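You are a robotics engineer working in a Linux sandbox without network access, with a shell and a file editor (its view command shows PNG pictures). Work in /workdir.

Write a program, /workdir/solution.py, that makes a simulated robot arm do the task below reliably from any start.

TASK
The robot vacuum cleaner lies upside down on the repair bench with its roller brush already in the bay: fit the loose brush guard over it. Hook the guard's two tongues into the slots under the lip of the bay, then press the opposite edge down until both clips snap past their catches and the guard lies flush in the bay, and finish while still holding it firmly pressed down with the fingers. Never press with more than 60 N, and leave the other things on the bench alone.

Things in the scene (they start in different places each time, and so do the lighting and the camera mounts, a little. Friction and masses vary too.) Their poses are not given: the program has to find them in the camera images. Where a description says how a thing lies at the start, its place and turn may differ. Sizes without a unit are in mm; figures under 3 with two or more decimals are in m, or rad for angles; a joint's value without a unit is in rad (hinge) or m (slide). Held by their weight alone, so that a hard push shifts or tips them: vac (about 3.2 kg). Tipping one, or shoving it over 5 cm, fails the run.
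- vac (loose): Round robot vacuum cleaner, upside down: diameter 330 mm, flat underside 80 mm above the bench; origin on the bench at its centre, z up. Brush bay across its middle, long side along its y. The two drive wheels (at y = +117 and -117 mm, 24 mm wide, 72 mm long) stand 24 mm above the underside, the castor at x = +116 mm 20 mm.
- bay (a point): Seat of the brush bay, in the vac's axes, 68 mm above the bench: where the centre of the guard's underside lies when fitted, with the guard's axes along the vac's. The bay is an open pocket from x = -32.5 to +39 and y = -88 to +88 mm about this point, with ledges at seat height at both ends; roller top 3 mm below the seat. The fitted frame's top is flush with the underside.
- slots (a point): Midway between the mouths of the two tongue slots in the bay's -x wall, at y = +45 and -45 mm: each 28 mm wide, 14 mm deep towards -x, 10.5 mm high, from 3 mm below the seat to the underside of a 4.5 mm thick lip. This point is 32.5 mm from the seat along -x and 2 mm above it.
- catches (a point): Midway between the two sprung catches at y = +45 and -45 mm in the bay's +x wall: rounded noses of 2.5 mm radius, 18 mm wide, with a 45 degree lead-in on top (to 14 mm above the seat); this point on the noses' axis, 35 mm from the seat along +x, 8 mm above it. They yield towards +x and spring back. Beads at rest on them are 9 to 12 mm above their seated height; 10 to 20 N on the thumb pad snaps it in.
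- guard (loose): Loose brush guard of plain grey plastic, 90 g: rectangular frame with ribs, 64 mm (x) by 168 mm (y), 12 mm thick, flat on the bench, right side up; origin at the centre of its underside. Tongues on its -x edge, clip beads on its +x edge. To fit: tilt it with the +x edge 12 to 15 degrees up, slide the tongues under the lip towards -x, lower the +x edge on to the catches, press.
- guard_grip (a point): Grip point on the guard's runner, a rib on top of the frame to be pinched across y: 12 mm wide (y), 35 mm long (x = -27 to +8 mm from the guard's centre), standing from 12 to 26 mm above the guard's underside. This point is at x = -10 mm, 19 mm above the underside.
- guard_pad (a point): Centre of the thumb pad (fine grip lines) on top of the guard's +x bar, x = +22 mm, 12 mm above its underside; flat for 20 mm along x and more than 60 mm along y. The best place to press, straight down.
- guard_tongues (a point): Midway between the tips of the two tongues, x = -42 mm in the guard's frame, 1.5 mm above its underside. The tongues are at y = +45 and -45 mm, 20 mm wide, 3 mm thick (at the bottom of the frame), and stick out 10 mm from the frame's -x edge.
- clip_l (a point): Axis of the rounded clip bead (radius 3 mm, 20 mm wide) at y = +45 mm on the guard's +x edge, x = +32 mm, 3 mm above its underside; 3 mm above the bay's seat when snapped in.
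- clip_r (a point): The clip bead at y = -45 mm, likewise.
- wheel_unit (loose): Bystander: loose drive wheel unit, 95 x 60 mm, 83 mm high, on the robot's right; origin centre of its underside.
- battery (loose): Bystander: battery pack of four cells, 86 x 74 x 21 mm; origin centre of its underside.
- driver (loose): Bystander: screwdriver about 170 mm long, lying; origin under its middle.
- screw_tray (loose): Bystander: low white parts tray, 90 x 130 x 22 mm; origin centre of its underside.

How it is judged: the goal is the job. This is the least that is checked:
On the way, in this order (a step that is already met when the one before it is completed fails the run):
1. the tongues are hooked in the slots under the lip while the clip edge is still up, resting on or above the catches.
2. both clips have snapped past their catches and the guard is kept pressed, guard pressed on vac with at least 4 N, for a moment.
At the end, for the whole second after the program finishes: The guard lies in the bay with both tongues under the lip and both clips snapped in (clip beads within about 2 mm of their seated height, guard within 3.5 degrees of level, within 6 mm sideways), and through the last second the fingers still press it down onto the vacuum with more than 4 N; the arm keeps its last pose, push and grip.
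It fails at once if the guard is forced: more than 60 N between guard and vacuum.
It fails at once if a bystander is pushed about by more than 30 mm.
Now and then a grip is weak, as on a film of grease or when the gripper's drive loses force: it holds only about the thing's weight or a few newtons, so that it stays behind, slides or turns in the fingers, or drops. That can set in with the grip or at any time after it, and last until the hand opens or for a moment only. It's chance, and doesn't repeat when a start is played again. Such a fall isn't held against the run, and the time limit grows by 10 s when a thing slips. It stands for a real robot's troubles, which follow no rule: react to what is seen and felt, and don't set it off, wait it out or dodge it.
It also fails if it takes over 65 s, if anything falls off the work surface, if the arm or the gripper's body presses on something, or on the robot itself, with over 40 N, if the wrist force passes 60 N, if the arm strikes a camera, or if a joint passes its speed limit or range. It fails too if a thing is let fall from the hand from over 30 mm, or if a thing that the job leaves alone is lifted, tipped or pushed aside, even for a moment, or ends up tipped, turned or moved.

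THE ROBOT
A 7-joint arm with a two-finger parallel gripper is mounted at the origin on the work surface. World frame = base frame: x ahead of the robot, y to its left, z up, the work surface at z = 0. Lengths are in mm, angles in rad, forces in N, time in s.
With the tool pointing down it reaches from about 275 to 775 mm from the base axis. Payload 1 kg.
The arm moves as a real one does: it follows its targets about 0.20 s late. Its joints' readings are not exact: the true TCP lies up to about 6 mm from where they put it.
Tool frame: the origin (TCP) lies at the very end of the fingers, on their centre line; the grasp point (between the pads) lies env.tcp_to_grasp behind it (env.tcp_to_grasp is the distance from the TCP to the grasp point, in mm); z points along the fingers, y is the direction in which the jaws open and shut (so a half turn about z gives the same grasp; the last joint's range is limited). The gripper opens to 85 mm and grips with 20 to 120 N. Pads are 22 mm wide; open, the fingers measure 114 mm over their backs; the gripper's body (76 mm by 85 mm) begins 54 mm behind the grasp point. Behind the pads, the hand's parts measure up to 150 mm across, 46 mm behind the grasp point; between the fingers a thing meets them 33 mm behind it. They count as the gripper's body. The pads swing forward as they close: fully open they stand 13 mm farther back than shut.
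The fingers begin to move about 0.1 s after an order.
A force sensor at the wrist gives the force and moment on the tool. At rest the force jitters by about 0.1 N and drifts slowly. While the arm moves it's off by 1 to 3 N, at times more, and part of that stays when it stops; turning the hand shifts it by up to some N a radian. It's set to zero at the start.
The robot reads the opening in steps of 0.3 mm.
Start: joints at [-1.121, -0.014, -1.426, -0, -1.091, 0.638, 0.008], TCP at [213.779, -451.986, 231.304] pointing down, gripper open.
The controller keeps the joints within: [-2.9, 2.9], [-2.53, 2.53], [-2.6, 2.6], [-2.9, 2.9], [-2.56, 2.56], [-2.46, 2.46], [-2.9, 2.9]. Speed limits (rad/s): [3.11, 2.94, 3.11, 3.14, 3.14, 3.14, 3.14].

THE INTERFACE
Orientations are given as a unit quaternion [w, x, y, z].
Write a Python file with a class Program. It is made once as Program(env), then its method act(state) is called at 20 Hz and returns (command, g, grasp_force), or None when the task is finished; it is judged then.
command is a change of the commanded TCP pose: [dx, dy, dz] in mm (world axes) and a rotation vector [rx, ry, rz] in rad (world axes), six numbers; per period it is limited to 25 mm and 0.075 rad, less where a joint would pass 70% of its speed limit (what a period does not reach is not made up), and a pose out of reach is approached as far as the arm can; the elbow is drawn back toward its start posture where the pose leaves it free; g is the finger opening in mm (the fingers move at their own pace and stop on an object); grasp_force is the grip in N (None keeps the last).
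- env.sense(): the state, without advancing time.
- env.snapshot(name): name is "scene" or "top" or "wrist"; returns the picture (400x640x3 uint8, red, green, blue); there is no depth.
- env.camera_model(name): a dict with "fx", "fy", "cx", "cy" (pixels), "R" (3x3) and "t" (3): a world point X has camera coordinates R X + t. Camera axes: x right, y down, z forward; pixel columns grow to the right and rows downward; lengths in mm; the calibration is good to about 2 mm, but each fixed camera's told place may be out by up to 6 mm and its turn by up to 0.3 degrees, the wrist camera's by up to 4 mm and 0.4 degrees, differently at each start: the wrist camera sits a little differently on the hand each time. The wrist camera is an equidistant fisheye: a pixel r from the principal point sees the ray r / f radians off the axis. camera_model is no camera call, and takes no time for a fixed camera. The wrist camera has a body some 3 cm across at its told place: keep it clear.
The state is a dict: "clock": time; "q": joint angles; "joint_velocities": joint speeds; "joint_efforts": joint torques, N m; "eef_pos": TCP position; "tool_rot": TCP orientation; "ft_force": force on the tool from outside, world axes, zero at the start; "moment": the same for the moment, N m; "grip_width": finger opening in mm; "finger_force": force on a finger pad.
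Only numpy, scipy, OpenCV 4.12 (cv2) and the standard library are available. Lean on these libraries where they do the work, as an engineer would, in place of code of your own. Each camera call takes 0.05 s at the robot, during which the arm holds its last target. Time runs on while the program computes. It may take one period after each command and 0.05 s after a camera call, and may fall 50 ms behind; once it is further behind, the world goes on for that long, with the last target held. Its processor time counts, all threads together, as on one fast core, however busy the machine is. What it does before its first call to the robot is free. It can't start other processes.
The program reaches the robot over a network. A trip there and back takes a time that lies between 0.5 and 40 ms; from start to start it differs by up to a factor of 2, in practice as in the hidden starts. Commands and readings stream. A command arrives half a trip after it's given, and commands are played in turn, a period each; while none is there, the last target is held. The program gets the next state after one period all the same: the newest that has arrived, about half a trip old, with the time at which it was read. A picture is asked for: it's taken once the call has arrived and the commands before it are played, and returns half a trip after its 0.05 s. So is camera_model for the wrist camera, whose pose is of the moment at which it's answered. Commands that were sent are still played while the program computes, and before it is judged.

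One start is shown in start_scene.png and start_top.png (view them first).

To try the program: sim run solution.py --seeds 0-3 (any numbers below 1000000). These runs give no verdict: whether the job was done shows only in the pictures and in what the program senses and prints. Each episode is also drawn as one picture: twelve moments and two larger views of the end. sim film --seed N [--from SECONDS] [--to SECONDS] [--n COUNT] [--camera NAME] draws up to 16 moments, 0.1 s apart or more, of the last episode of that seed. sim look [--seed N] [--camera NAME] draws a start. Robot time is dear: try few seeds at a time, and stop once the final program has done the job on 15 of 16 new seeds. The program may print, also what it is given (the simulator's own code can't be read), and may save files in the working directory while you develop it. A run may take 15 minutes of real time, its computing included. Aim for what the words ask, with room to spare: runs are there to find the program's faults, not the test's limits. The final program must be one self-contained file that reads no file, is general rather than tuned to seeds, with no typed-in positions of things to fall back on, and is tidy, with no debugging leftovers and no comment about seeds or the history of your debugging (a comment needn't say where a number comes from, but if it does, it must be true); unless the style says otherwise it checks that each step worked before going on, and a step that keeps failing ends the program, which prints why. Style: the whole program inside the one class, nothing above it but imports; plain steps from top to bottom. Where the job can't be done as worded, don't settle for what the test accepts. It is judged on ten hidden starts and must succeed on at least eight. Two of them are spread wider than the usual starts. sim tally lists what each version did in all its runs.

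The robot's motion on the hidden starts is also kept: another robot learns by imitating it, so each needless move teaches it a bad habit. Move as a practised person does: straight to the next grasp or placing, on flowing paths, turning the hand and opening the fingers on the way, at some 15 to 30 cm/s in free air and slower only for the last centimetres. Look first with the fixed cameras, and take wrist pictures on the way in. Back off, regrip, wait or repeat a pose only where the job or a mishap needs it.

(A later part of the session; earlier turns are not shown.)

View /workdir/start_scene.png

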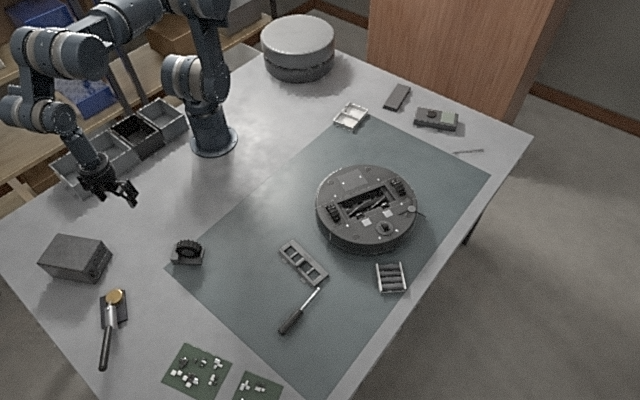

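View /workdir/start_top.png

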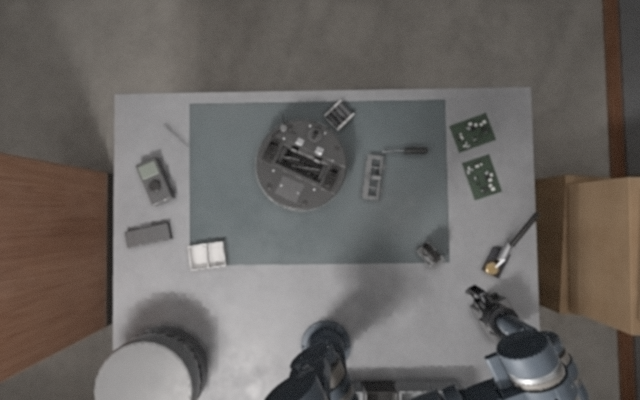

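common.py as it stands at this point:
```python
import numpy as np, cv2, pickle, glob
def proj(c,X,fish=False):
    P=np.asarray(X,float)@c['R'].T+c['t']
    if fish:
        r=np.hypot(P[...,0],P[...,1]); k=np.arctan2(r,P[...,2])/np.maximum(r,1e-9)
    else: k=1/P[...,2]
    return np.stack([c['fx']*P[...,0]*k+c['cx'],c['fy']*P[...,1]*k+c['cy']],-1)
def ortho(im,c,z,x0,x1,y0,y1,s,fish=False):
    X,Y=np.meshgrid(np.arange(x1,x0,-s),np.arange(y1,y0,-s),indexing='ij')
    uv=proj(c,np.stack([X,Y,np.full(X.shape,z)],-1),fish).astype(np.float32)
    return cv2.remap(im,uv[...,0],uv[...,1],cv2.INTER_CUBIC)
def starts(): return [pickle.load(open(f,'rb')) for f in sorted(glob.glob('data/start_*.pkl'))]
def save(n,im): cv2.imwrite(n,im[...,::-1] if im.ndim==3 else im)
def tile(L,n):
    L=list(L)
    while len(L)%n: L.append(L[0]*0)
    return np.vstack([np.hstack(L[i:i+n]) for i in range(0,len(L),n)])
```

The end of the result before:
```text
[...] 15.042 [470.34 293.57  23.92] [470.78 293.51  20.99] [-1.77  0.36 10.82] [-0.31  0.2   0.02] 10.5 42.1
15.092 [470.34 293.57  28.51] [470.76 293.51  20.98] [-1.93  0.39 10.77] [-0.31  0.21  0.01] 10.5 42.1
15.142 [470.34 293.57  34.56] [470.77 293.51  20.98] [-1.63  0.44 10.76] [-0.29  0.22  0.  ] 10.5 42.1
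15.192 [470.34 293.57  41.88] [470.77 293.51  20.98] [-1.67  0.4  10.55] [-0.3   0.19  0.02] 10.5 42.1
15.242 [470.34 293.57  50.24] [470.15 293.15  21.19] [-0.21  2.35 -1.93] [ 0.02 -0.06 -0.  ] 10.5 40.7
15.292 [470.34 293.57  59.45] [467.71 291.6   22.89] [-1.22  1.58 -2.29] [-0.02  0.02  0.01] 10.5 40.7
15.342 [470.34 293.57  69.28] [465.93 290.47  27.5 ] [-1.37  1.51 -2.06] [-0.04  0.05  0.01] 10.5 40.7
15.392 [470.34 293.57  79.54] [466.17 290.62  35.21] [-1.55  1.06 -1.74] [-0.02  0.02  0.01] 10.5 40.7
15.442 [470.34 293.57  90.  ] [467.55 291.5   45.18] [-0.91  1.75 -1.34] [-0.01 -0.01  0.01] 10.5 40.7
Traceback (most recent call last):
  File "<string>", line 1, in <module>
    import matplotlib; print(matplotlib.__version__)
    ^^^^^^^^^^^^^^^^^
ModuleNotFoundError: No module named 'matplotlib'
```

```bash
cd /workdir; cat > solution.py <<'E'
import cv2
import numpy as np
from scipy.spatial.transform import Rotation


class Program:
    """Fits the brush guard: pinch its runner, hook the tongues, let go, press the thumb pad.

    Poses are 4x4 matrices in mm. The "hand" frame is the tool frame turned over so that z
    points up: its axes are those of a guard that is held properly. The "bay" frame has its
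    origin at the seat. The steps are generators that yield one command per period.
    """

    class Mishap(Exception):
        """A step did not work; the text says why."""

    PERIOD = 0.05
    FLIP = np.diag([1.0, -1.0, -1.0, 1.0])
    SEAT_Z = 68.0
    FRAME = 12.0                     # thickness of the guard, and depth of the bay
    HEEL = 32.0                      # the guard's -x bottom edge lies this far from its centre
    GRIP = (-5.0, 0.0, 16.0)         # fingertips on the runner, near the centre of mass
    PAD = (21.0, 0.0, 12.0)
    HOOK_TILT = np.radians(14.5)
    REST_TILT = np.radians(10.0)
    TRAVEL_Z = 148.0                 # fingertip height at which the guard clears the wheels
    LAST_JOINT = 2.86
    WIDE, NARROW = 40.0, 22.0        # finger openings
    GRIP_FORCE = 60.0

    # Looks from above: patches (x0, x1, y0, y1, shade), mirrored in y.
    GUARD_LOOK = [(-28, 32, 0, 84, 0.5), (-19, 12, 6, 35, -1), (-19, 12, 41, 70, -1),
                  (-42, -32, 35, 55, 0.3)]
    BAY_LOOK = [(-32, 39, 0, 88, -0.5), (-32, 39, 0, 70, -1), (-34, 34, 103, 133, -1),
                (39, 53, 31, 59, -0.8), (62, 85, 26, 50, 2), (57, 64, 93, 101, 2),
                (-132, -63, 0, 42, 0.5), (104, 130, 0, 9, -1)]

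    # Edges on the top faces: (x0, y0, x1, y1), the light side on the left, mirrored in y.
    GUARD_EDGES = [(32, 0, 32, 82), (30, 84, -26, 84), (-28, 82, -28, 12),
                   (12, 68, 12, 43), (12, 33, 12, 10), (-19, 43, -19, 68), (-19, 10, -19, 33),
                   (-17, 70, 10, 70), (10, 41, -17, 41), (-17, 35, 10, 35)]
    BAY_EDGES = [(85, 27, 85, 49), (84, 50, 63, 50), (62, 49, 62, 27), (63, 26, 84, 26),
                 (39, 86, 39, 62), (39, 28, 39, 0), (-30, 88, 37, 88), (-32.5, 0, -32.5, 86),
                 (53, 57, 53, 33), (41, 59, 51, 59), (51, 31, 41, 31)]
    BAY_SCREWS = [(60.5, 97), (-61, 80), (139, 30)]

    # ------------------------------------------------------------------ geometry

    @staticmethod
    def pose(x=0.0, y=0.0, z=0.0, yaw=0.0, pitch=0.0, roll=0.0):
        T = np.eye(4)
        T[:3, :3] = Rotation.from_euler("ZYX", [yaw, pitch, roll]).as_matrix()
        T[:3, 3] = x, y, z
        return T

    @staticmethod
    def coordinates(T):
        """Inverse of pose()."""
        return np.r_[T[:3, 3], Rotation.from_matrix(T[:3, :3]).as_euler("ZYX")]

    @staticmethod
    def carry_points(T, points):
        return points @ T[:3, :3].T + T[:3, 3]

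    def hand(self, state):
        T = np.eye(4)
        T[:3, :3] = Rotation.from_quat(state["tool_rot"], scalar_first=True).as_matrix()
        T[:3, 3] = state["eef_pos"]
        return T @ self.FLIP

    # ------------------------------------------------------------------ seeing

    def view(self, name, picture, model):
        T = np.eye(4)
        T[:3, :3], T[:3, 3] = model["R"], model["t"]
        grey = cv2.cvtColor(picture, cv2.COLOR_RGB2GRAY).astype(np.float32)
        return dict(model, T=T, fisheye=name == "wrist", image=np.log(grey + 20))

    def project(self, view, points):
        p = self.carry_points(view["T"], points)
        if view["fisheye"]:
            r = np.hypot(p[..., 0], p[..., 1]) + 1e-9
            scale = np.arctan2(r, p[..., 2]) / r
        else:
            scale = 1 / p[..., 2]
        return p[..., :2] * scale[..., None] * (view["fx"], view["fy"]) + (view["cx"], view["cy"])

    @staticmethod
    def sample(image, pixels):
        return cv2.remap(image, pixels.astype(np.float32), None, cv2.INTER_LINEAR,
                         borderMode=cv2.BORDER_REPLICATE)

    def visible(self, view, points):
        """Which points are in the wrist picture and not behind the fingers or their links."""
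        pixels = self.project(view, points)
        inside = np.all((pixels > 5) & (pixels < (635, 395)), axis=-1)
        eye = np.linalg.inv(view["T"] @ view["hand"])[:3, 3]
        ray = self.carry_points(np.linalg.inv(view["hand"]), points) - eye
        x, y = (eye[:2] - ray[..., :2] * eye[2] / ray[..., 2:]).T
        beside = np.abs(y) - view["opening"] / 2
        return inside & ~((x < 14) & (beside < 20)) & ~((x < -16) & (beside < 70))

    def match(self, view, look, box, around, reach, yaws, cell):
        """Best correlation of a look, cut to box (x0, x1, half width), near the pose around.

        The picture is rectified on to the top face of the thing at that pose; returns the
        score and the pose.
        """
        def band(image):
            return (cv2.GaussianBlur(image, (0, 0), 3 / cell)
                    - cv2.GaussianBlur(image, (0, 0), 14 / cell))

        middle = (box[0] + box[1]) / 2
        size = np.array([box[1] - middle, box[2]]) // cell
        radius = int(np.hypot(*size)) + 1
        fine = (np.arange((2 * radius + 1) * 4) - 4 * radius - 1.5) * cell / 4
        x, y = np.meshgrid(fine + middle, np.abs(fine), indexing="ij", sparse=True)
        drawing = np.zeros((len(fine), len(fine)), np.float32)
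        for x0, x1, y0, y1, shade in look:
            drawing[(x > x0) & (x < x1) & (y > y0) & (y < y1)] = shade
        drawing = band(cv2.resize(drawing, None, fx=0.25, fy=0.25, interpolation=cv2.INTER_AREA))
        i, j = size.astype(int)
        template = drawing[radius - i:radius + i + 1, radius - j:radius + j + 1]

        n = int(reach / cell) + radius
        grid = np.moveaxis(np.mgrid[-n:n + 1, -n:n + 1, 0:1][..., 0], 0, -1) * cell
        plane = around @ self.pose(middle, 0, self.FRAME)
        flat = band(self.sample(view["image"], self.project(view, self.carry_points(plane, grid))))
        best = (-1.0, around)
        for yaw in yaws:
            turn = cv2.getRotationMatrix2D((n, n), -np.degrees(yaw), 1)
            turned = cv2.warpAffine(flat, turn, flat.shape)
            turned = turned[radius - i:2 * n + 1 - radius + i, radius - j:2 * n + 1 - radius + j]
            _, score, _, (col, row) = cv2.minMaxLoc(
                cv2.matchTemplate(turned, template, cv2.TM_CCOEFF_NORMED))
            if score > best[0]:
                x, y = (np.array([row, col]) - n + radius) * cell
                best = (score, plane @ self.pose(yaw=yaw) @ self.pose(x - middle, y, -self.FRAME))
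        return best

    def outline(self, edges, screws=()):
        """Points along the edges of a top face, with unit vectors from light to dark."""
        points, normals = [], []
        for x0, y0, x1, y1 in edges:
            length = np.hypot(x1 - x0, y1 - y0)
            for point in np.linspace((x0, y0), (x1, y1), int(length / 2.5) + 1):
                points.append(point)
                normals.append(((y1 - y0) / length, (x0 - x1) / length))
        for centre in screws:
            for angle in np.linspace(0, 2 * np.pi, 12, endpoint=False):
                normals.append((np.cos(angle), np.sin(angle)))
                points.append(centre + 3.8 * np.array(normals[-1]))
        points = np.c_[points, np.full(len(points), self.FRAME)]
        normals = np.c_[normals, np.zeros(len(normals))]
        return np.r_[points, points * (1, -1, 1)], np.r_[normals, normals * (1, -1, 1)]

    def fit(self, view, outline, start, spread, reaches=(8, 5, 3, 2, 2)):
        """Pulls an outline on to the picture's edges; returns the share on an edge and the pose.

        spread is how far each of the six coordinates may be off at the start; reaches are the
        search distances in pixels, pass by pass.
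        """
        def place(change):
            return start @ self.pose(*change)

        image = cv2.GaussianBlur(view["image"], (0, 0), 0.7)
        change, steps = np.zeros(6), np.diag([0.1] * 3 + [0.001] * 3)
        for reach in reaches:
            T = place(change)
            seen = self.visible(view, self.carry_points(T, outline[0]))
            if seen.sum() < 60:
                return 0.0, start
            points, normals = outline[0][seen], outline[1][seen]
            pixels = self.project(view, self.carry_points(T, points))
            along = self.project(view, self.carry_points(T, points + np.cross((0, 0, 1), normals)))
            along = (along - pixels) / np.linalg.norm(along - pixels, axis=1, keepdims=True)
            across = np.c_[-along[:, 1], along[:, 0]]
            offsets = np.arange(-reach - 0.5, reach + 0.6, 0.25)
            line = pixels[:, None] + offsets[:, None] * across[:, None]
            profile = sum(self.sample(image, line + k * along[:, None]) for k in (-1, 0, 1)) / 3
            slope, offsets = profile[:, :-4] - profile[:, 4:], offsets[2:-2]
            slope = np.maximum(slope, -0.4 * slope)
            peak = np.argmax(slope * np.exp(-0.5 * (offsets / reach) ** 2), axis=1)
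            near = slope ** 4 * (np.abs(offsets - offsets[peak, None]) < 1.1) + 1e-12
            miss = (near * offsets).sum(1) / near.sum(1)
            strength = np.clip((slope.max(1) - 0.015) / 0.04, 0, 1)

            jacobian = np.stack([((self.project(view, self.carry_points(place(change + step), points))
                                   - pixels) * across).sum(1) / step.sum() for step in steps], axis=1)
            prior, update = np.diag(1 / np.square(spread)), np.zeros(6)
            for scale in (reach, reach / 2, reach / 4, reach / 4):
                weight = strength / (1 + ((miss - jacobian @ update) / scale) ** 2) ** 2
                weighted = jacobian.T * weight
                update = np.linalg.solve(weighted @ jacobian + prior, weighted @ miss - prior @ change)
            change = change + update
        self.dbg = (points, miss - jacobian @ update, strength, pixels, seen)
        return float(np.mean(strength * (np.abs(miss - jacobian @ update) < 0.8))), place(change)
E
cat > t1.py <<'E'
from common import *
import time
from solution import Program
np.set_printoptions(precision=2,suppress=True,linewidth=160)
P=Program.__new__(Program)
def co(T): c=P.coordinates(T); c[3:]=np.degrees(c[3:]); return c
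def wv(l):
    v=P.view('wrist',l[0],l[1]); v['hand']=P.hand(l[2]); v['opening']=l[2]['grip_width']; return v
def draw(im,v,O,T,k=2):
    im=cv2.resize(im,None,fx=k,fy=k,interpolation=cv2.INTER_CUBIC)
    X=P.carry_points(T,O[0])
    for p,s in zip(P.project(v,X),P.visible(v,X)): cv2.circle(im,tuple(np.round(((p+.5)*k-.5)*8).astype(int).tolist()),8,(255,0,0) if s else (0,0,255),-1,cv2.LINE_AA,3)
    return im
GO=P.outline(P.GUARD_EDGES); BO=P.outline(P.BAY_EDGES,P.BAY_SCREWS)
def segres(E,O,screws=()):
    ids=np.concatenate([np.full(int(np.hypot(e[2]-e[0],e[3]-e[1])/2.5)+1,i) for i,e in enumerate(E)]+[np.full(12,len(E)+i) for i in range(len(screws))]); ids=np.r_[ids,ids][P.dbg[4]]
    return np.array([np.median(P.dbg[1][ids==i]) if (ids==i).any() else np.nan for i in range(len(E)+len(screws))])
if __name__=='__main__':
    for d in starts():
        v=P.view('top',*d['top']); t=time.time()
        s,B=P.match(v,P.BAY_LOOK,(-140,140,140),P.pose(520,0,68),420,np.radians(np.arange(0,360,6)),6)
        t1=time.time()
        s2,G=P.match(v,P.GUARD_LOOK,(-48,44,96),P.pose(520,0,0),420,np.radians(np.arange(0,360,6)),4)
        print('%.2f %.2f'%(s,s2),co(B)[:4],co(G)[:4],'%.3f %.3f'%(t1-t,time.time()-t1))
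    L,tr,vv,g=pickle.load(open(glob.glob('data/probe1_*.pkl')[0],'rb'))
    out=[]
    for i in (0,1,2,3,10,11):
        v=wv(L[i]); t=time.time()
        s,B=P.match(v,P.BAY_LOOK,(40,100,112),P.pose(vv[1],vv[2],68,np.radians(vv[3])),25,np.radians(np.arange(-8,9,2)),2)
        t1=time.time();q,B2=P.fit(v,BO,B,[5,5,5,.05,.1,.1]); print(i,'%.2f %.2f'%(s,q),co(B),co(B2),'%.3f %.3f'%(t1-t,time.time()-t1)); print('   ',segres(P.BAY_EDGES,BO,P.BAY_SCREWS))
        if i in(0,11): out.append(draw(L[i][0],v,BO,B2,1.5))
    for i in range(4,12):
        v=wv(L[i]); t=time.time()
        s,G=P.match(v,P.GUARD_LOOK,(-30,44,96),P.pose(g[1],g[2],0,np.radians(g[3])),25,np.radians(np.arange(-8,9,2)),2) if i<9 else (0,v['hand']@H)
        q,G2=P.fit(v,GO,G,[5,5,5,.05,.1,.1]); H=np.linalg.inv(v['hand'])@G2; print(i,'%.2f %.2f'%(s,q),co(G),co(G2),co(H)); print('   ',segres(P.GUARD_EDGES,GO))
        if i in(5,7,9,11): out.append(draw(L[i][0],v,GO,G2,1.5))
    save('a.png',tile(out,2))
E
OMP_NUM_THREADS=1 python3 t1.py
```

View /workdir/a.png

```text
0.63 0.88 [547.85 261.98  68.    24.  ] [ 637.78 -120.63    0.   -144.  ] 0.054 0.089
0.65 0.88 [ 555.51 -214.49   68.    -30.  ] [534. 130.   0.  90.] 0.049 0.084
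0.67 0.83 [ 609.46 -138.35   68.    -24.  ] [478.39 298.05   0.    42.  ] 0.045 0.077
0.72 0.80 [ 551.53 -224.21   68.    -24.  ] [472.77 186.35   0.    30.  ] 0.061 0.082
0.64 0.84 [544.23 286.1   68.     6.  ] [ 554.08 -209.38    0.   -174.  ] 0.061 0.082
0.57 0.79 [488.39 111.    68.   -12.  ] [ 600.89 -257.64    0.    -42.  ] 0.046 0.074
0.65 0.86 [ 526.93 -163.62   68.     -6.  ] [518.67 176.01   0.   126.  ] 0.044 0.074
0.61 0.84 [446.52 181.59  68.   -18.  ] [ 544.9  -139.08    0.    -66.  ] 0.043 0.076
0.49 0.85 [554.4  282.45  68.    18.  ] [ 468.73 -199.18    0.     66.  ] 0.044 0.073
0.67 0.82 [ 579.33 -182.6    68.     18.  ] [494.54  91.11   0.   -78.  ] 0.044 0.076
0.65 0.83 [ 504.9  -260.06   68.    -18.  ] [474.95 255.83   0.    72.  ] 0.045 0.076
0.65 0.83 [ 598.1  -176.73   68.    -30.  ] [492.95 163.51   0.   174.  ] 0.046 0.079
0.57 0.79 [434.67 242.22  68.   -18.  ] [ 553.81  -61.85    0.   -132.  ] 0.045 0.078
0.60 0.78 [504.97 217.89  68.   -12.  ] [576.24 -81.9    0.   -12.  ] 0.045 0.077
0.49 0.83 [605.71 294.3   68.    24.  ] [ 654.47 -102.86    0.   -162.  ] 0.044 0.077
0.63 0.76 [ 487.6  -176.04   68.    -24.  ] [ 477.45  214.01   -0.   -156.  ] 0.046 0.078
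0 0.77 0.88 [ 601.88 -134.57   68.    -24.      0.      0.  ] [ 601.76 -134.34   69.29  -23.87   -1.09    0.41] 0.010 0.013
    [ 0.03  0.72  0.26  0.19 -0.17  0.07 -0.     nan -0.02  0.38  0.43  0.04   nan -0.72]
1 0.78 0.93 [ 601.88 -134.57   68.    -24.      0.      0.  ] [ 601.58 -134.49   69.34  -23.87   -0.91    0.24] 0.010 0.009
    [-0.14  0.86  0.16  0.16 -0.04 -0.05 -0.14  0.16 -0.08  0.21  0.43  0.03 -0.27   nan]
2 0.74 0.89 [ 601.88 -134.57   68.    -24.      0.      0.  ] [ 601.66 -134.52   69.92  -23.86   -0.58    0.22] 0.009 0.008
    [-0.43  1.09  0.12  0.11 -0.08 -0.14 -0.01   nan -0.27  0.11  0.67 -0.13   nan   nan]
3 0.75 0.91 [ 601.88 -134.57   68.    -24.      0.      0.  ] [ 601.65 -134.68   69.69  -23.87   -0.74    0.26] 0.009 0.009
    [ 0.02  0.87  0.13  0.05  0.01 -0.02 -0.05  0.06  0.24  0.25  0.76  0.03  0.07   nan]
10 0.80 0.75 [ 601.88 -134.57   68.    -24.      0.      0.  ] [ 601.68 -134.65   69.29  -23.89   -0.94    0.17] 0.009 0.009
    [-0.1   0.86  0.22  0.17 -0.09 -0.06 -0.24  0.06 -0.08  0.12  0.4   0.01 -1.49 -1.84]
11 0.75 0.73 [ 601.88 -134.57   68.    -24.      0.      0.  ] [ 602.03 -134.81   66.91  -23.76   -3.2    -0.47] 0.009 0.008
    [-0.23  0.72  0.01  0.39  0.02 -0.03 -0.38  0.05 -0.22 -0.02  0.67 -0.16   nan   nan]
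4 0.81 0.94 [469.05 295.1    0.    40.     0.     0.  ] [469.69 297.2    1.63  40.29  -1.05   0.03] [   2.05    3.75 -149.03    0.31   -1.05    0.02]
    [-0.02  0.11 -0.08  0.02 -0.02 -0.03 -0.17  0.12  0.38  0.87]
5 0.78 0.95 [468.05 296.1    0.    42.     0.     0.  ] [469.25 296.93   1.18  40.4   -1.1   -0.78] [  1.06   3.62 -80.     0.39  -1.05  -0.78]
    [-0.12  0.29 -0.09 -0.48 -0.58 -0.05   nan  0.03  0.32  0.84]
6 0.63 0.92 [468.05 296.1    0.    42.     0.     0.  ] [469.41 296.94   1.39  40.37  -1.15  -0.58] [  1.15   3.54 -39.75   0.36  -1.1   -0.58]
    [-0.2   0.39 -0.16 -0.63 -0.61 -0.27   nan -0.04  0.27  0.84]
7 0.54 0.86 [467.77 296.64   0.    40.     0.     0.  ] [469.24 296.76   1.44  40.22  -0.24  -0.44] [  1.13   3.48 -19.42   0.21  -0.21  -0.44]
    [-0.16  0.54   nan -0.61 -0.85 -0.03   nan -0.06  0.05   nan]
8 0.56 0.79 [471.87 294.86   0.    40.     0.     0.  ] [471.42 294.46   1.44  40.1   -0.52  -0.44] [  1.09   0.31 -19.55   0.08  -0.46  -0.43]
    [-0.1   0.5  -0.8  -0.78 -0.94  0.03 -0.07 -0.06  0.27  0.78]
9 0.00 0.66 [470.76 294.08 140.33  40.1   -0.39  -0.42] [470.52 294.1  140.27  40.37  -0.89  -0.84] [  0.92   0.48 -19.62   0.35  -0.96  -0.85]
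    [-0.05  0.21 -0.2  -1.55 -1.6   0.07 -0.19 -0.13 -0.18  0.28]
10 0.00 0.73 [ 601.98 -131.84  141.11  -23.61   -0.96   -0.85] [ 601.99 -132.05  141.12  -23.7    -1.14   -0.73] [  1.01   0.3  -19.61   0.26  -1.14  -0.73]
    [-0.11  0.49  1.39 -1.08 -1.11  0.1  -0.12  0.05  0.31  0.67]
11 0.00 0.67 [ 602.25 -132.41  101.38  -23.73   -1.17   -0.72] [ 602.34 -132.33  101.42  -23.69   -1.25   -0.84] [  1.06   0.41 -19.57   0.3   -1.21  -0.86]
    [-0.09  0.71  1.48 -1.01 -1.05  0.02 -0.16  0.12  0.47  0.82]
```

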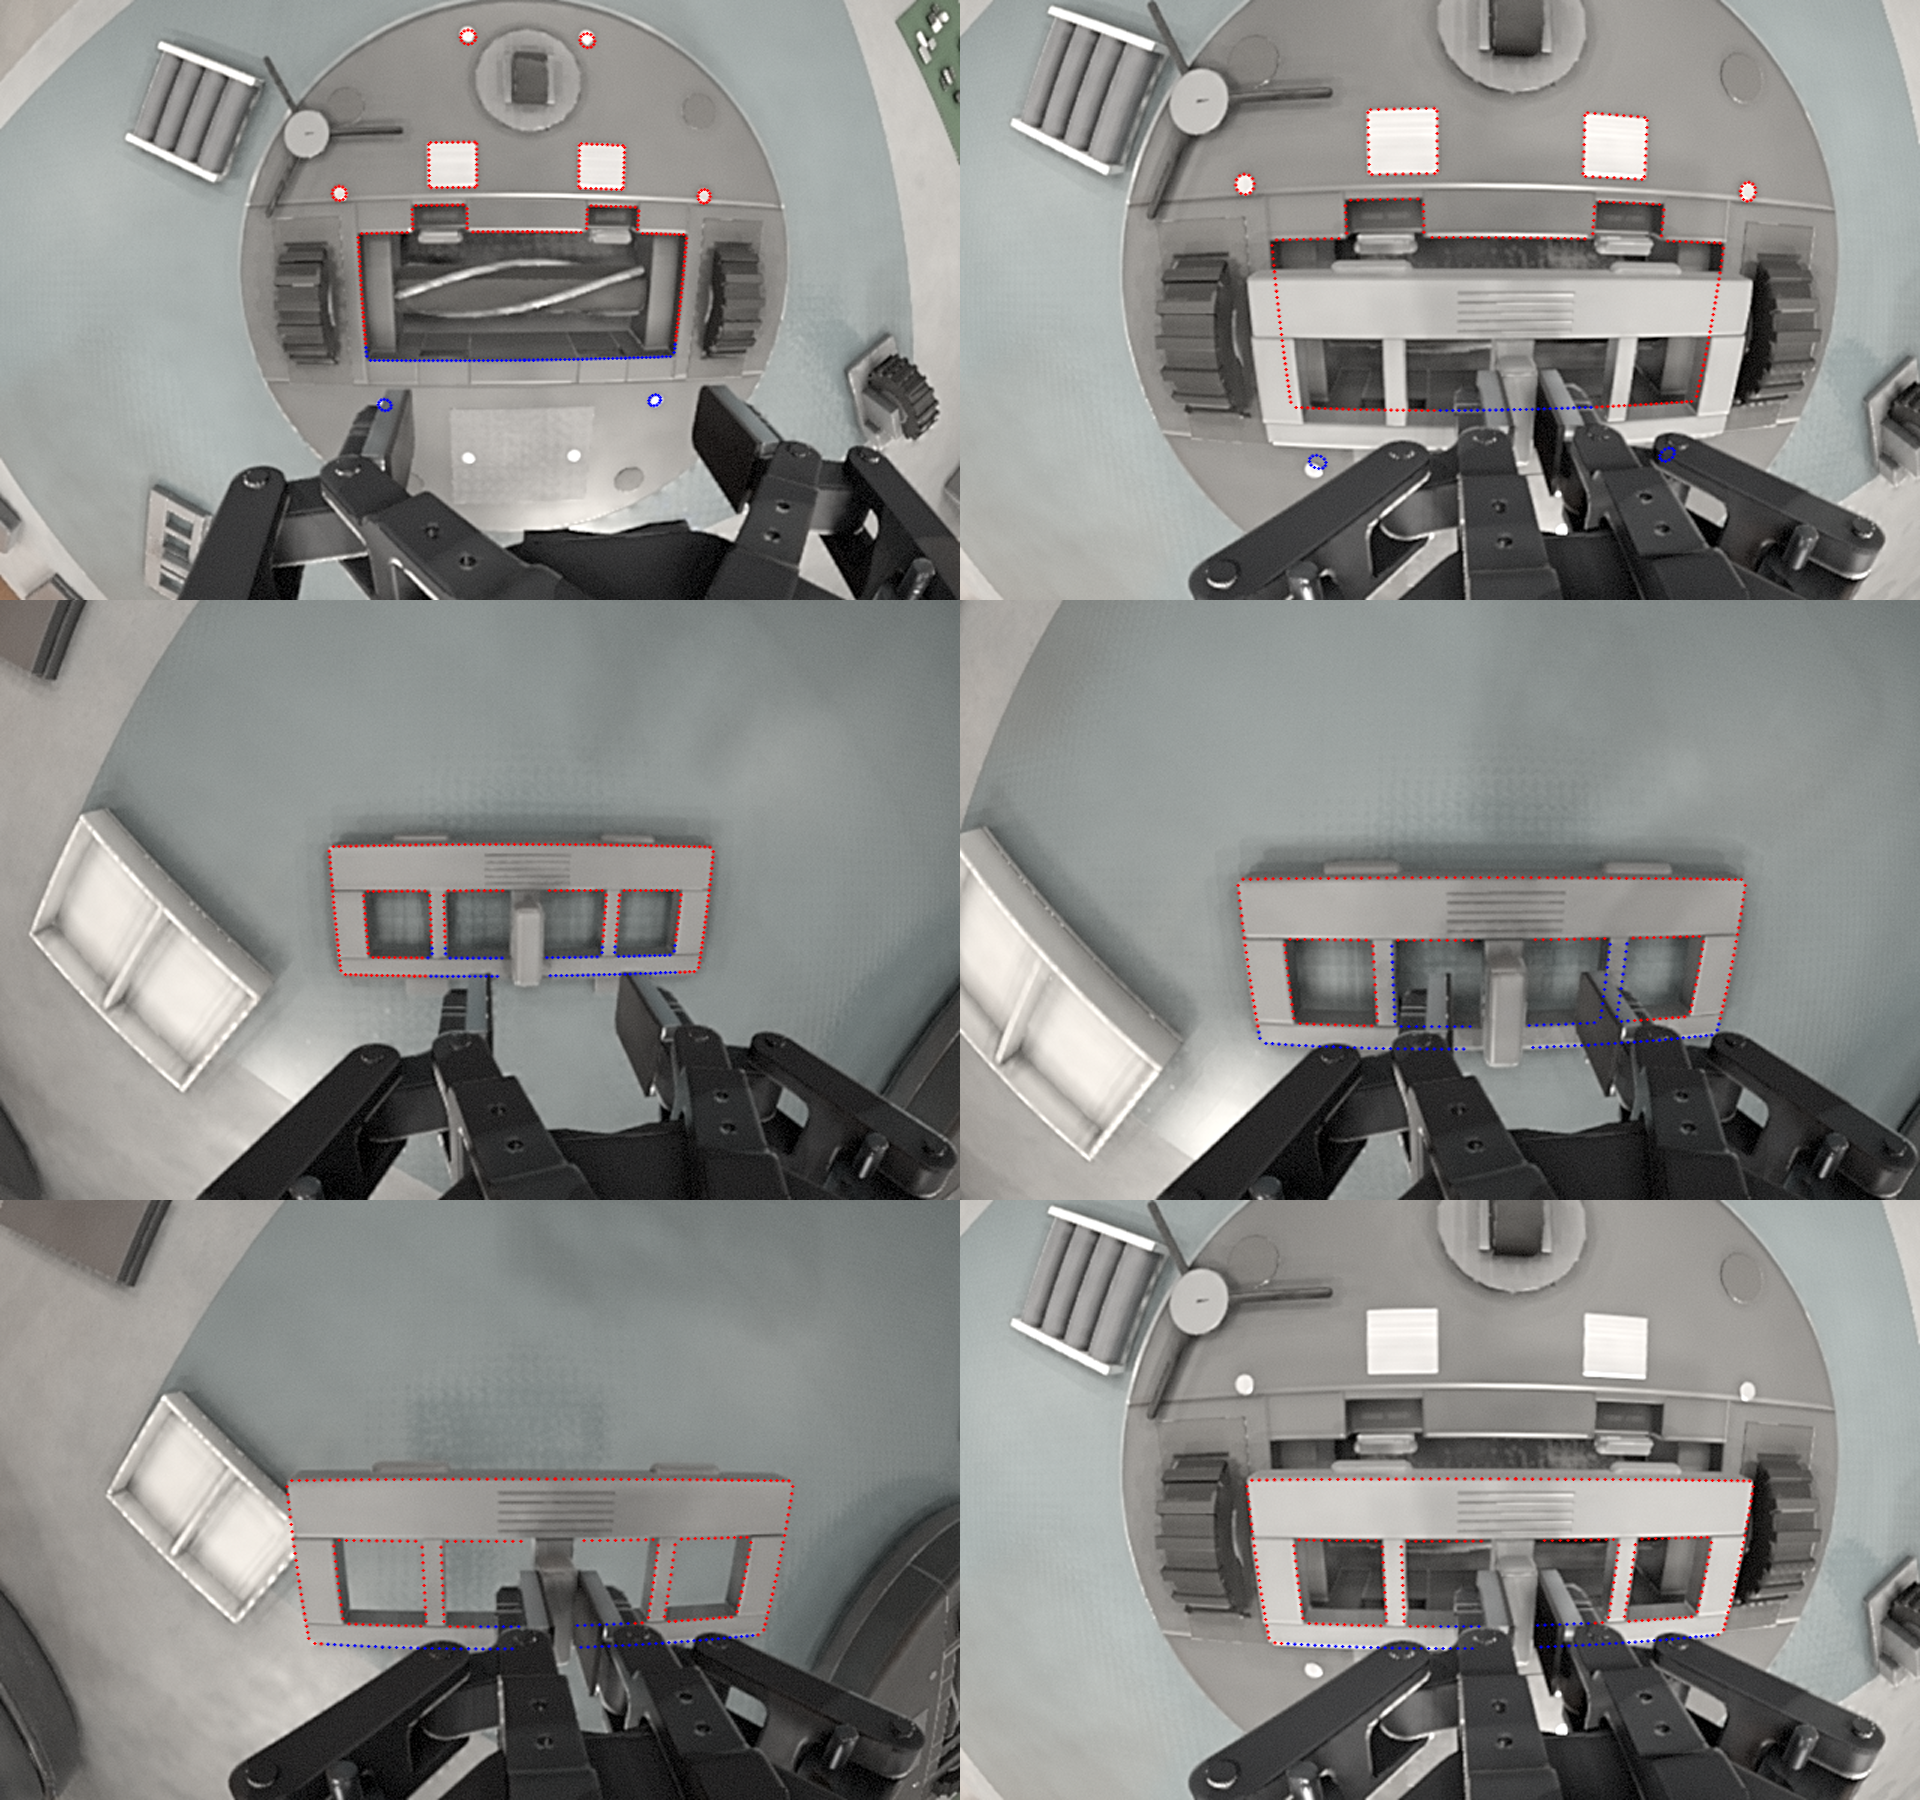

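```bash
cd /workdir; python3 - <<'E'
s=open('solution.py').read()
a=s.index("    GUARD_EDGES = ["); b=s.index("    # ------------------------------------------------------------------ geometry")
s=s[:a]+'''    GUARD_EDGES = [(32, 0, 32, 82), (30, 84.1, -26, 84.1), (-28, 82, -28, 12),
                   (12.4, 68, 12.4, 43), (12.4, 33, 12.4, 10), (-19, 43, -19, 68),
                   (-19, 10, -19, 33), (-17, 70, 10, 70), (10, 41.2, -17, 41.2),
                   (-17, 34.6, 10, 34.6)]
    BAY_EDGES = [(85, 27, 85, 49), (84, 50.4, 63, 50.4), (62, 49, 62, 27), (63, 25.9, 84, 25.9),
                 (53, 57, 53, 33), (44, 58.9, 51, 58.9), (51, 31.3, 44, 31.3)]
    BAY_SCREWS = [(60.5, 97), (139, 30)]

    def __init__(self, env):
        self.env = env
        self.guard_outline = self.outline(self.GUARD_EDGES)
        self.bay_outline = self.outline(self.BAY_EDGES, self.BAY_SCREWS)
        self.strokes = []
        self.opening = self.WIDE
        self.holding = False
        self.steps = self.job()

    def act(self, state):
        self.state = state
        return next(self.steps, None)

    # ------------------------------------------------------------------ the job

    def job(self):
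        self.command = self.coordinates(self.hand(self.state))
        self.goal = self.command.copy()
        self.rest_force = np.zeros(3)
        try:
            self.survey()
            yield from self.pick()
            yield from self.carry()
            yield from self.hook()
            yield from self.press()
        except self.Mishap as why:
            print("Stopped:", why)

    def survey(self):
        """Finds the bay and the guard in the top picture."""
        model = self.env.camera_model("wrist")
        self.mount = dict(model, T=self.extrinsics(model) @ self.hand(self.state))
        model = self.env.camera_model("top")
        view = dict(model, T=self.extrinsics(model), fisheye=False, image=self.picture("top"))
        circle, fine = np.radians(np.arange(0, 360, 6)), np.radians(np.arange(-4, 5))
        box = (-140, 140, 140)
        _, bay = self.match(view, self.BAY_LOOK, box, self.pose(520, 0, self.SEAT_Z), 420, circle, 6)
        score, self.bay = self.match(view, self.BAY_LOOK, box, bay, 12, fine, 3)
        box = (-48, 44, 96)
        _, guard = self.match(view, self.GUARD_LOOK, box, self.pose(520), 420, circle, 4)
        score2, self.guard = self.match(view, self.GUARD_LOOK, box, guard, 8, fine, 2)
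        self.note("survey", score, score2, self.bay, self.guard)

    def pick(self):
        """Comes down over the runner, looks on the way in and pinches it."""
        self.opening = self.WIDE
        grip = self.pose(*self.GRIP)
        self.move(self.raised(self.guard @ grip, 115))
        yield from self.follow(ahead=0.45)
        self.move(self.raised(self.guard @ grip, 50), 0.7)
        yield from self.follow(ahead=0.1)
        view = self.wrist_view()
        _, guard = self.match(view, self.GUARD_LOOK, (-30, 44, 96), self.guard, 24, np.radians([-4, 0, 4]), 2)
        share, self.guard = self.fit(view, self.guard_outline, guard, [5, 5, 5, 0.05, 0.01, 0.01])
        self.note("guard", share, self.guard)
        if share < 0.5:
            raise self.Mishap("the guard is not where it was seen")
        self.move(self.guard @ grip, 0.75)
        yield from self.follow()
        yield from self.pause(0.1)
        self.opening = 0.0
        for _ in range(16):
            yield from self.tick()
            if self.state["finger_force"] > 10:
                break
        if not 8 < self.state["grip_width"] < 14:
            raise self.Mishap("the fingers did not close on the runner")
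        self.held = np.linalg.inv(grip)
        self.holding = True

    def carry(self):
        """Lifts the guard, turns and tilts it on the way, and brings it down over the bay."""
        self.move(self.raised(self.pose(*self.goal), self.TRAVEL_Z - self.goal[2]))
        yield from self.follow(ahead=0.45)
        over = self.in_bay(-19, 28, self.HOOK_TILT)
        self.move(self.raised(over, self.TRAVEL_Z - over[2, 3]))
        yield from self.follow(ahead=0.35)
        self.move(over, 0.65)
        yield from self.follow()

    def hook(self):
        """Lowers the tongues into the bay, slides them under the lip, rests the clip edge."""
        self.look_at_bay()
        self.move(self.in_bay(-19, 28, self.HOOK_TILT), 0.35)
        self.move(self.in_bay(-19, 7, self.HOOK_TILT), 0.7)
        yield from self.follow()
        yield from self.pause(0.1)
        self.look_at_bay()
        self.move(self.in_bay(-19, 1, self.HOOK_TILT), 0.45)
        yield from self.follow(ahead=0.2)
        self.move(self.in_bay(-29.5, 1, self.HOOK_TILT), 0.7)
        yield from self.follow(ahead=0.2)
        self.move(self.in_bay(-30.5, 0.5, self.REST_TILT), 0.5)
        yield from self.follow()
        yield from self.pause(0.2)
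        self.look_at_bay()

    def press(self):
        self.holding = False
        self.opening = self.NARROW
        yield from self.pause(0.15)
        pad = self.carry_points(self.guard, np.array(self.PAD))
        above = self.pose(*pad, self.coordinates(self.bay)[3])
        self.move(self.raised(above, 7), 0.6)
        yield from self.follow()
        yield from self.pause(0.1)
        self.look_at_bay()
        while self.force()[2] < 30:
            self.shift((0, 0, -0.4))
            yield from self.tick()
        self.note("pressed")
        yield from self.pause(1.5)
        self.look_at_bay()

    def look_at_bay(self):
        view = self.wrist_view()
        score, bay = self.match(view, self.BAY_LOOK, (42, 100, 112), self.bay, 20, np.radians([-3, 0, 3]), 2)
        share, bay = self.fit(view, self.bay_outline, self.level(bay), [5, 5, 5, 0.05, 0.004, 0.004])
        self.bay = bay
        guess = view["hand"] @ self.held if self.holding else self.guard
        share2, self.guard = self.fit(view, self.guard_outline, guess, [5, 5, 5, 0.05, 0.1, 0.05], (12, 8, 5, 3, 2))
        self.held = np.linalg.inv(view["hand"]) @ self.guard
        self.note("bay", score, share, self.bay, share2, self.held, np.linalg.inv(self.bay) @ self.guard @ self.pose(-self.HEEL))

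    def in_bay(self, x, z, tilt):
        """Hand pose that puts the held guard's heel at x, z in the bay, its clip edge tilted up."""
        heel = self.level(self.bay) @ self.pose(x, 0, z, pitch=-tilt)
        return heel @ self.pose(self.HEEL) @ np.linalg.inv(self.held)

    def note(self, *a):
        pass

    # ------------------------------------------------------------------ moving

    def move(self, target, duration=None):
        """Starts a smooth stroke to a hand pose; strokes that overlap add up to a curve."""
        goal = self.coordinates(target)
        bearing = np.arctan2(goal[1], goal[0])
        last_joint = (bearing - goal[3] + np.pi) % (2 * np.pi) - np.pi
        goal[3] = bearing - np.clip(last_joint, -self.LAST_JOINT, self.LAST_JOINT)
        change = goal - self.goal
        cruise = max(np.linalg.norm(change[:3]) / 300, np.linalg.norm(change[3:]) / 1.3)
        duration = max(duration or 0.5, cruise + min(cruise, 0.45))
        speed = np.ones(int(np.ceil(duration / self.PERIOD)))
        ramp = np.sin(np.linspace(0, np.pi / 2, min(9, len(speed) // 2) + 2)[1:-1]) ** 2
        speed[:len(ramp)], speed[-len(ramp):] = ramp, ramp[::-1]
        self.strokes.append(list(np.outer(speed / speed.sum(), change)))
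        self.goal = goal

    def shift(self, offset):
        """Adds a small displacement to the next period."""
        change = np.r_[offset, 0, 0, 0]
        self.strokes.append([change])
        self.goal = self.goal + change

    def tick(self):
        """Plays one period of the strokes."""
        before = self.pose(*self.command)
        self.command = self.command + sum(stroke.pop(0) for stroke in self.strokes)
        self.strokes = [stroke for stroke in self.strokes if stroke]
        after = self.pose(*self.command)
        turn = Rotation.from_matrix(after[:3, :3] @ before[:3, :3].T).as_rotvec()
        yield np.r_[after[:3, 3] - before[:3, 3], turn], self.opening, self.GRIP_FORCE
        if self.holding and self.state["grip_width"] < 7:
            raise self.Mishap("the guard slipped out of the fingers")
        if np.linalg.norm(self.force()) > 45:
            raise self.Mishap("force")

    def follow(self, ahead=0.0):
        """Plays the strokes until they have only that much time left."""
        while max(map(len, self.strokes), default=0) > round(ahead / self.PERIOD):
            yield from self.tick()

    def pause(self, seconds):
        for _ in range(round(seconds / self.PERIOD)):
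            yield from self.tick()

    def force(self):
        return self.state["ft_force"] - self.rest_force

'''+s[b:]
s=s.replace('''    def hand(self, state):''','''    def raised(self, T, height):
        return self.pose(z=height) @ T

    def level(self, T):
        return self.pose(*self.coordinates(T)[:4])

    def hand(self, state):''')
a=s.index("    def view(self"); b=s.index("    def project(")
s=s[:a]+'''    @staticmethod
    def extrinsics(model):
        T = np.eye(4)
        T[:3, :3], T[:3, 3] = model["R"], model["t"]
        return T

    def picture(self, name):
        """Logarithm of the brightness, so that contrasts do not depend on the lighting."""
        grey = cv2.cvtColor(self.env.snapshot(name), cv2.COLOR_RGB2GRAY)
        return np.log(grey.astype(np.float32) + 20)

    def wrist_view(self):
        image = self.picture("wrist")
        self.state = self.env.sense()
        hand = self.hand(self.state)
        return dict(self.mount, T=self.mount["T"] @ np.linalg.inv(hand), fisheye=True,
                    image=image, hand=hand, opening=self.state["grip_width"])

'''+s[b:]
open('solution.py','w').write(s)
E
cat > wrap.py <<'E'

import pickle, os, time
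Base = Program
class Env:
    def __init__(s, env, owner): s.e=env; s.o=owner; s.tcp_to_grasp=env.tcp_to_grasp
    def sense(s): return s.e.sense()
    def camera_model(s,n):
        m=s.e.camera_model(n); s.o.rec(('model',n,m)); return m
    def snapshot(s,n):
        a=s.e.sense(); im=s.e.snapshot(n); s.o.rec(('pic',n,im,a,s.e.sense())); return im
class Program(Base):
    def __init__(s, env):
        s.name='data/run_%d.pkl'%(time.time()*1e4%1e9); s.f=open(s.name,'wb'); print(s.name)
        Base.__init__(s, Env(env,s))
    def rec(s,x): pickle.dump(x,s.f); s.f.flush()
    def note(s,*a):
        def f(x):
            if isinstance(x,np.ndarray) and x.shape==(4,4):
                c=s.coordinates(x); c[3:]=np.degrees(c[3:]); return '['+' '.join('%.1f'%v for v in c)+']'
            if isinstance(x,np.ndarray): return str(x.round(1))
            return '%.2f'%x if isinstance(x,float) else str(x)
        t='%.2f '%s.state['clock']+' '.join(map(f,a)); print(t); s.rec(('note',t,a))
    def act(s,st):
        r=Base.act(s,st); s.rec(('st',st,s.command.copy(),r)); return r
E
cat > go.sh <<'E'
cat solution.py wrap.py $2 > dev.py; sim run dev.py --seeds $1
E
cat > tr.py <<'E'
import sys,pickle,numpy as np
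np.set_printoptions(precision=1,suppress=True,linewidth=180,floatmode='fixed')
def load(f):
    L=[];f=open(f,'rb')
    while True:
        try: L.append(pickle.load(f))
        except Exception: return L
if __name__=='__main__':
    t0,t1=float(sys.argv[2]),float(sys.argv[3]); on=False
    for r in load(sys.argv[1]):
        if r[0]=='st':
            st=r[1]; on=t0<=st['clock']<=t1
            if on: print('%.2f'%st['clock'],r[2][:3],'d',st['eef_pos']-r[2][:3],'z %.2f'%st['eef_pos'][2],'F',st['ft_force'],'w %.1f %.0f'%(st['grip_width'],st['finger_force']))
        elif r[0]=='note' and on: print(r[1])
E
sh go.sh 2
```

```text
seed 2: ran (16.23 s, 0.17 s of it while the program computed)
  peaks (forces smoothed over 0.04 s; joint_speed as a share of its limit): {'wrist_N': 39.9, 'joint_speed': 0.28}
  printed:
    data/run_177280658.pkl
    0.00 survey 0.71 0.86 [606.7 -137.2 68.0 -23.0 0.0 0.0] [475.6 298.2 0.0 41.0 0.0 0.0]
    3.61 guard 1.00 [470.6 298.1 -6.0 40.4 -0.3 -0.3]
    7.67 bay 0.70 0.79 [601.1 -134.6 66.2 -23.9 -0.0 0.0] 0.71 [2.6 0.3 -9.9 -0.6 0.2 0.1] [-16.5 1.1 40.9 0.5 -14.3 0.2]
    8.54 bay 0.65 0.90 [602.2 -134.6 69.6 -23.9 0.0 0.0] 0.76 [2.5 0.2 -9.9 -0.6 0.6 0.1] [-20.0 -0.9 4.9 -0.1 -14.2 0.1]
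    10.05 bay 0.70 0.91 [601.4 -134.5 69.9 -23.9 -0.0 -0.0] 0.61 [1.6 0.4 -11.9 -0.6 4.0 0.1] [-29.5 0.4 0.6 0.1 -6.8 0.0]
    10.97 bay 0.75 0.91 [602.0 -134.7 70.3 -23.7 -0.0 -0.0] 0.94 [-20.5 0.7 -19.8 -0.3 -6.0 0.7] [-31.9 0.5 1.3 -0.4 -6.5 0.7]
    13.37 pressed
    14.93 bay 0.74 0.87 [601.5 -134.4 70.8 -23.8 -0.0 -0.0] 0.82 [-22.8 -0.2 -12.4 -0.2 1.3 0.7] [-32.1 0.0 1.1 -0.3 1.2 0.7]
seed 2 drawn, picture: /workdir/pics/film_19_2.png
1 run
```

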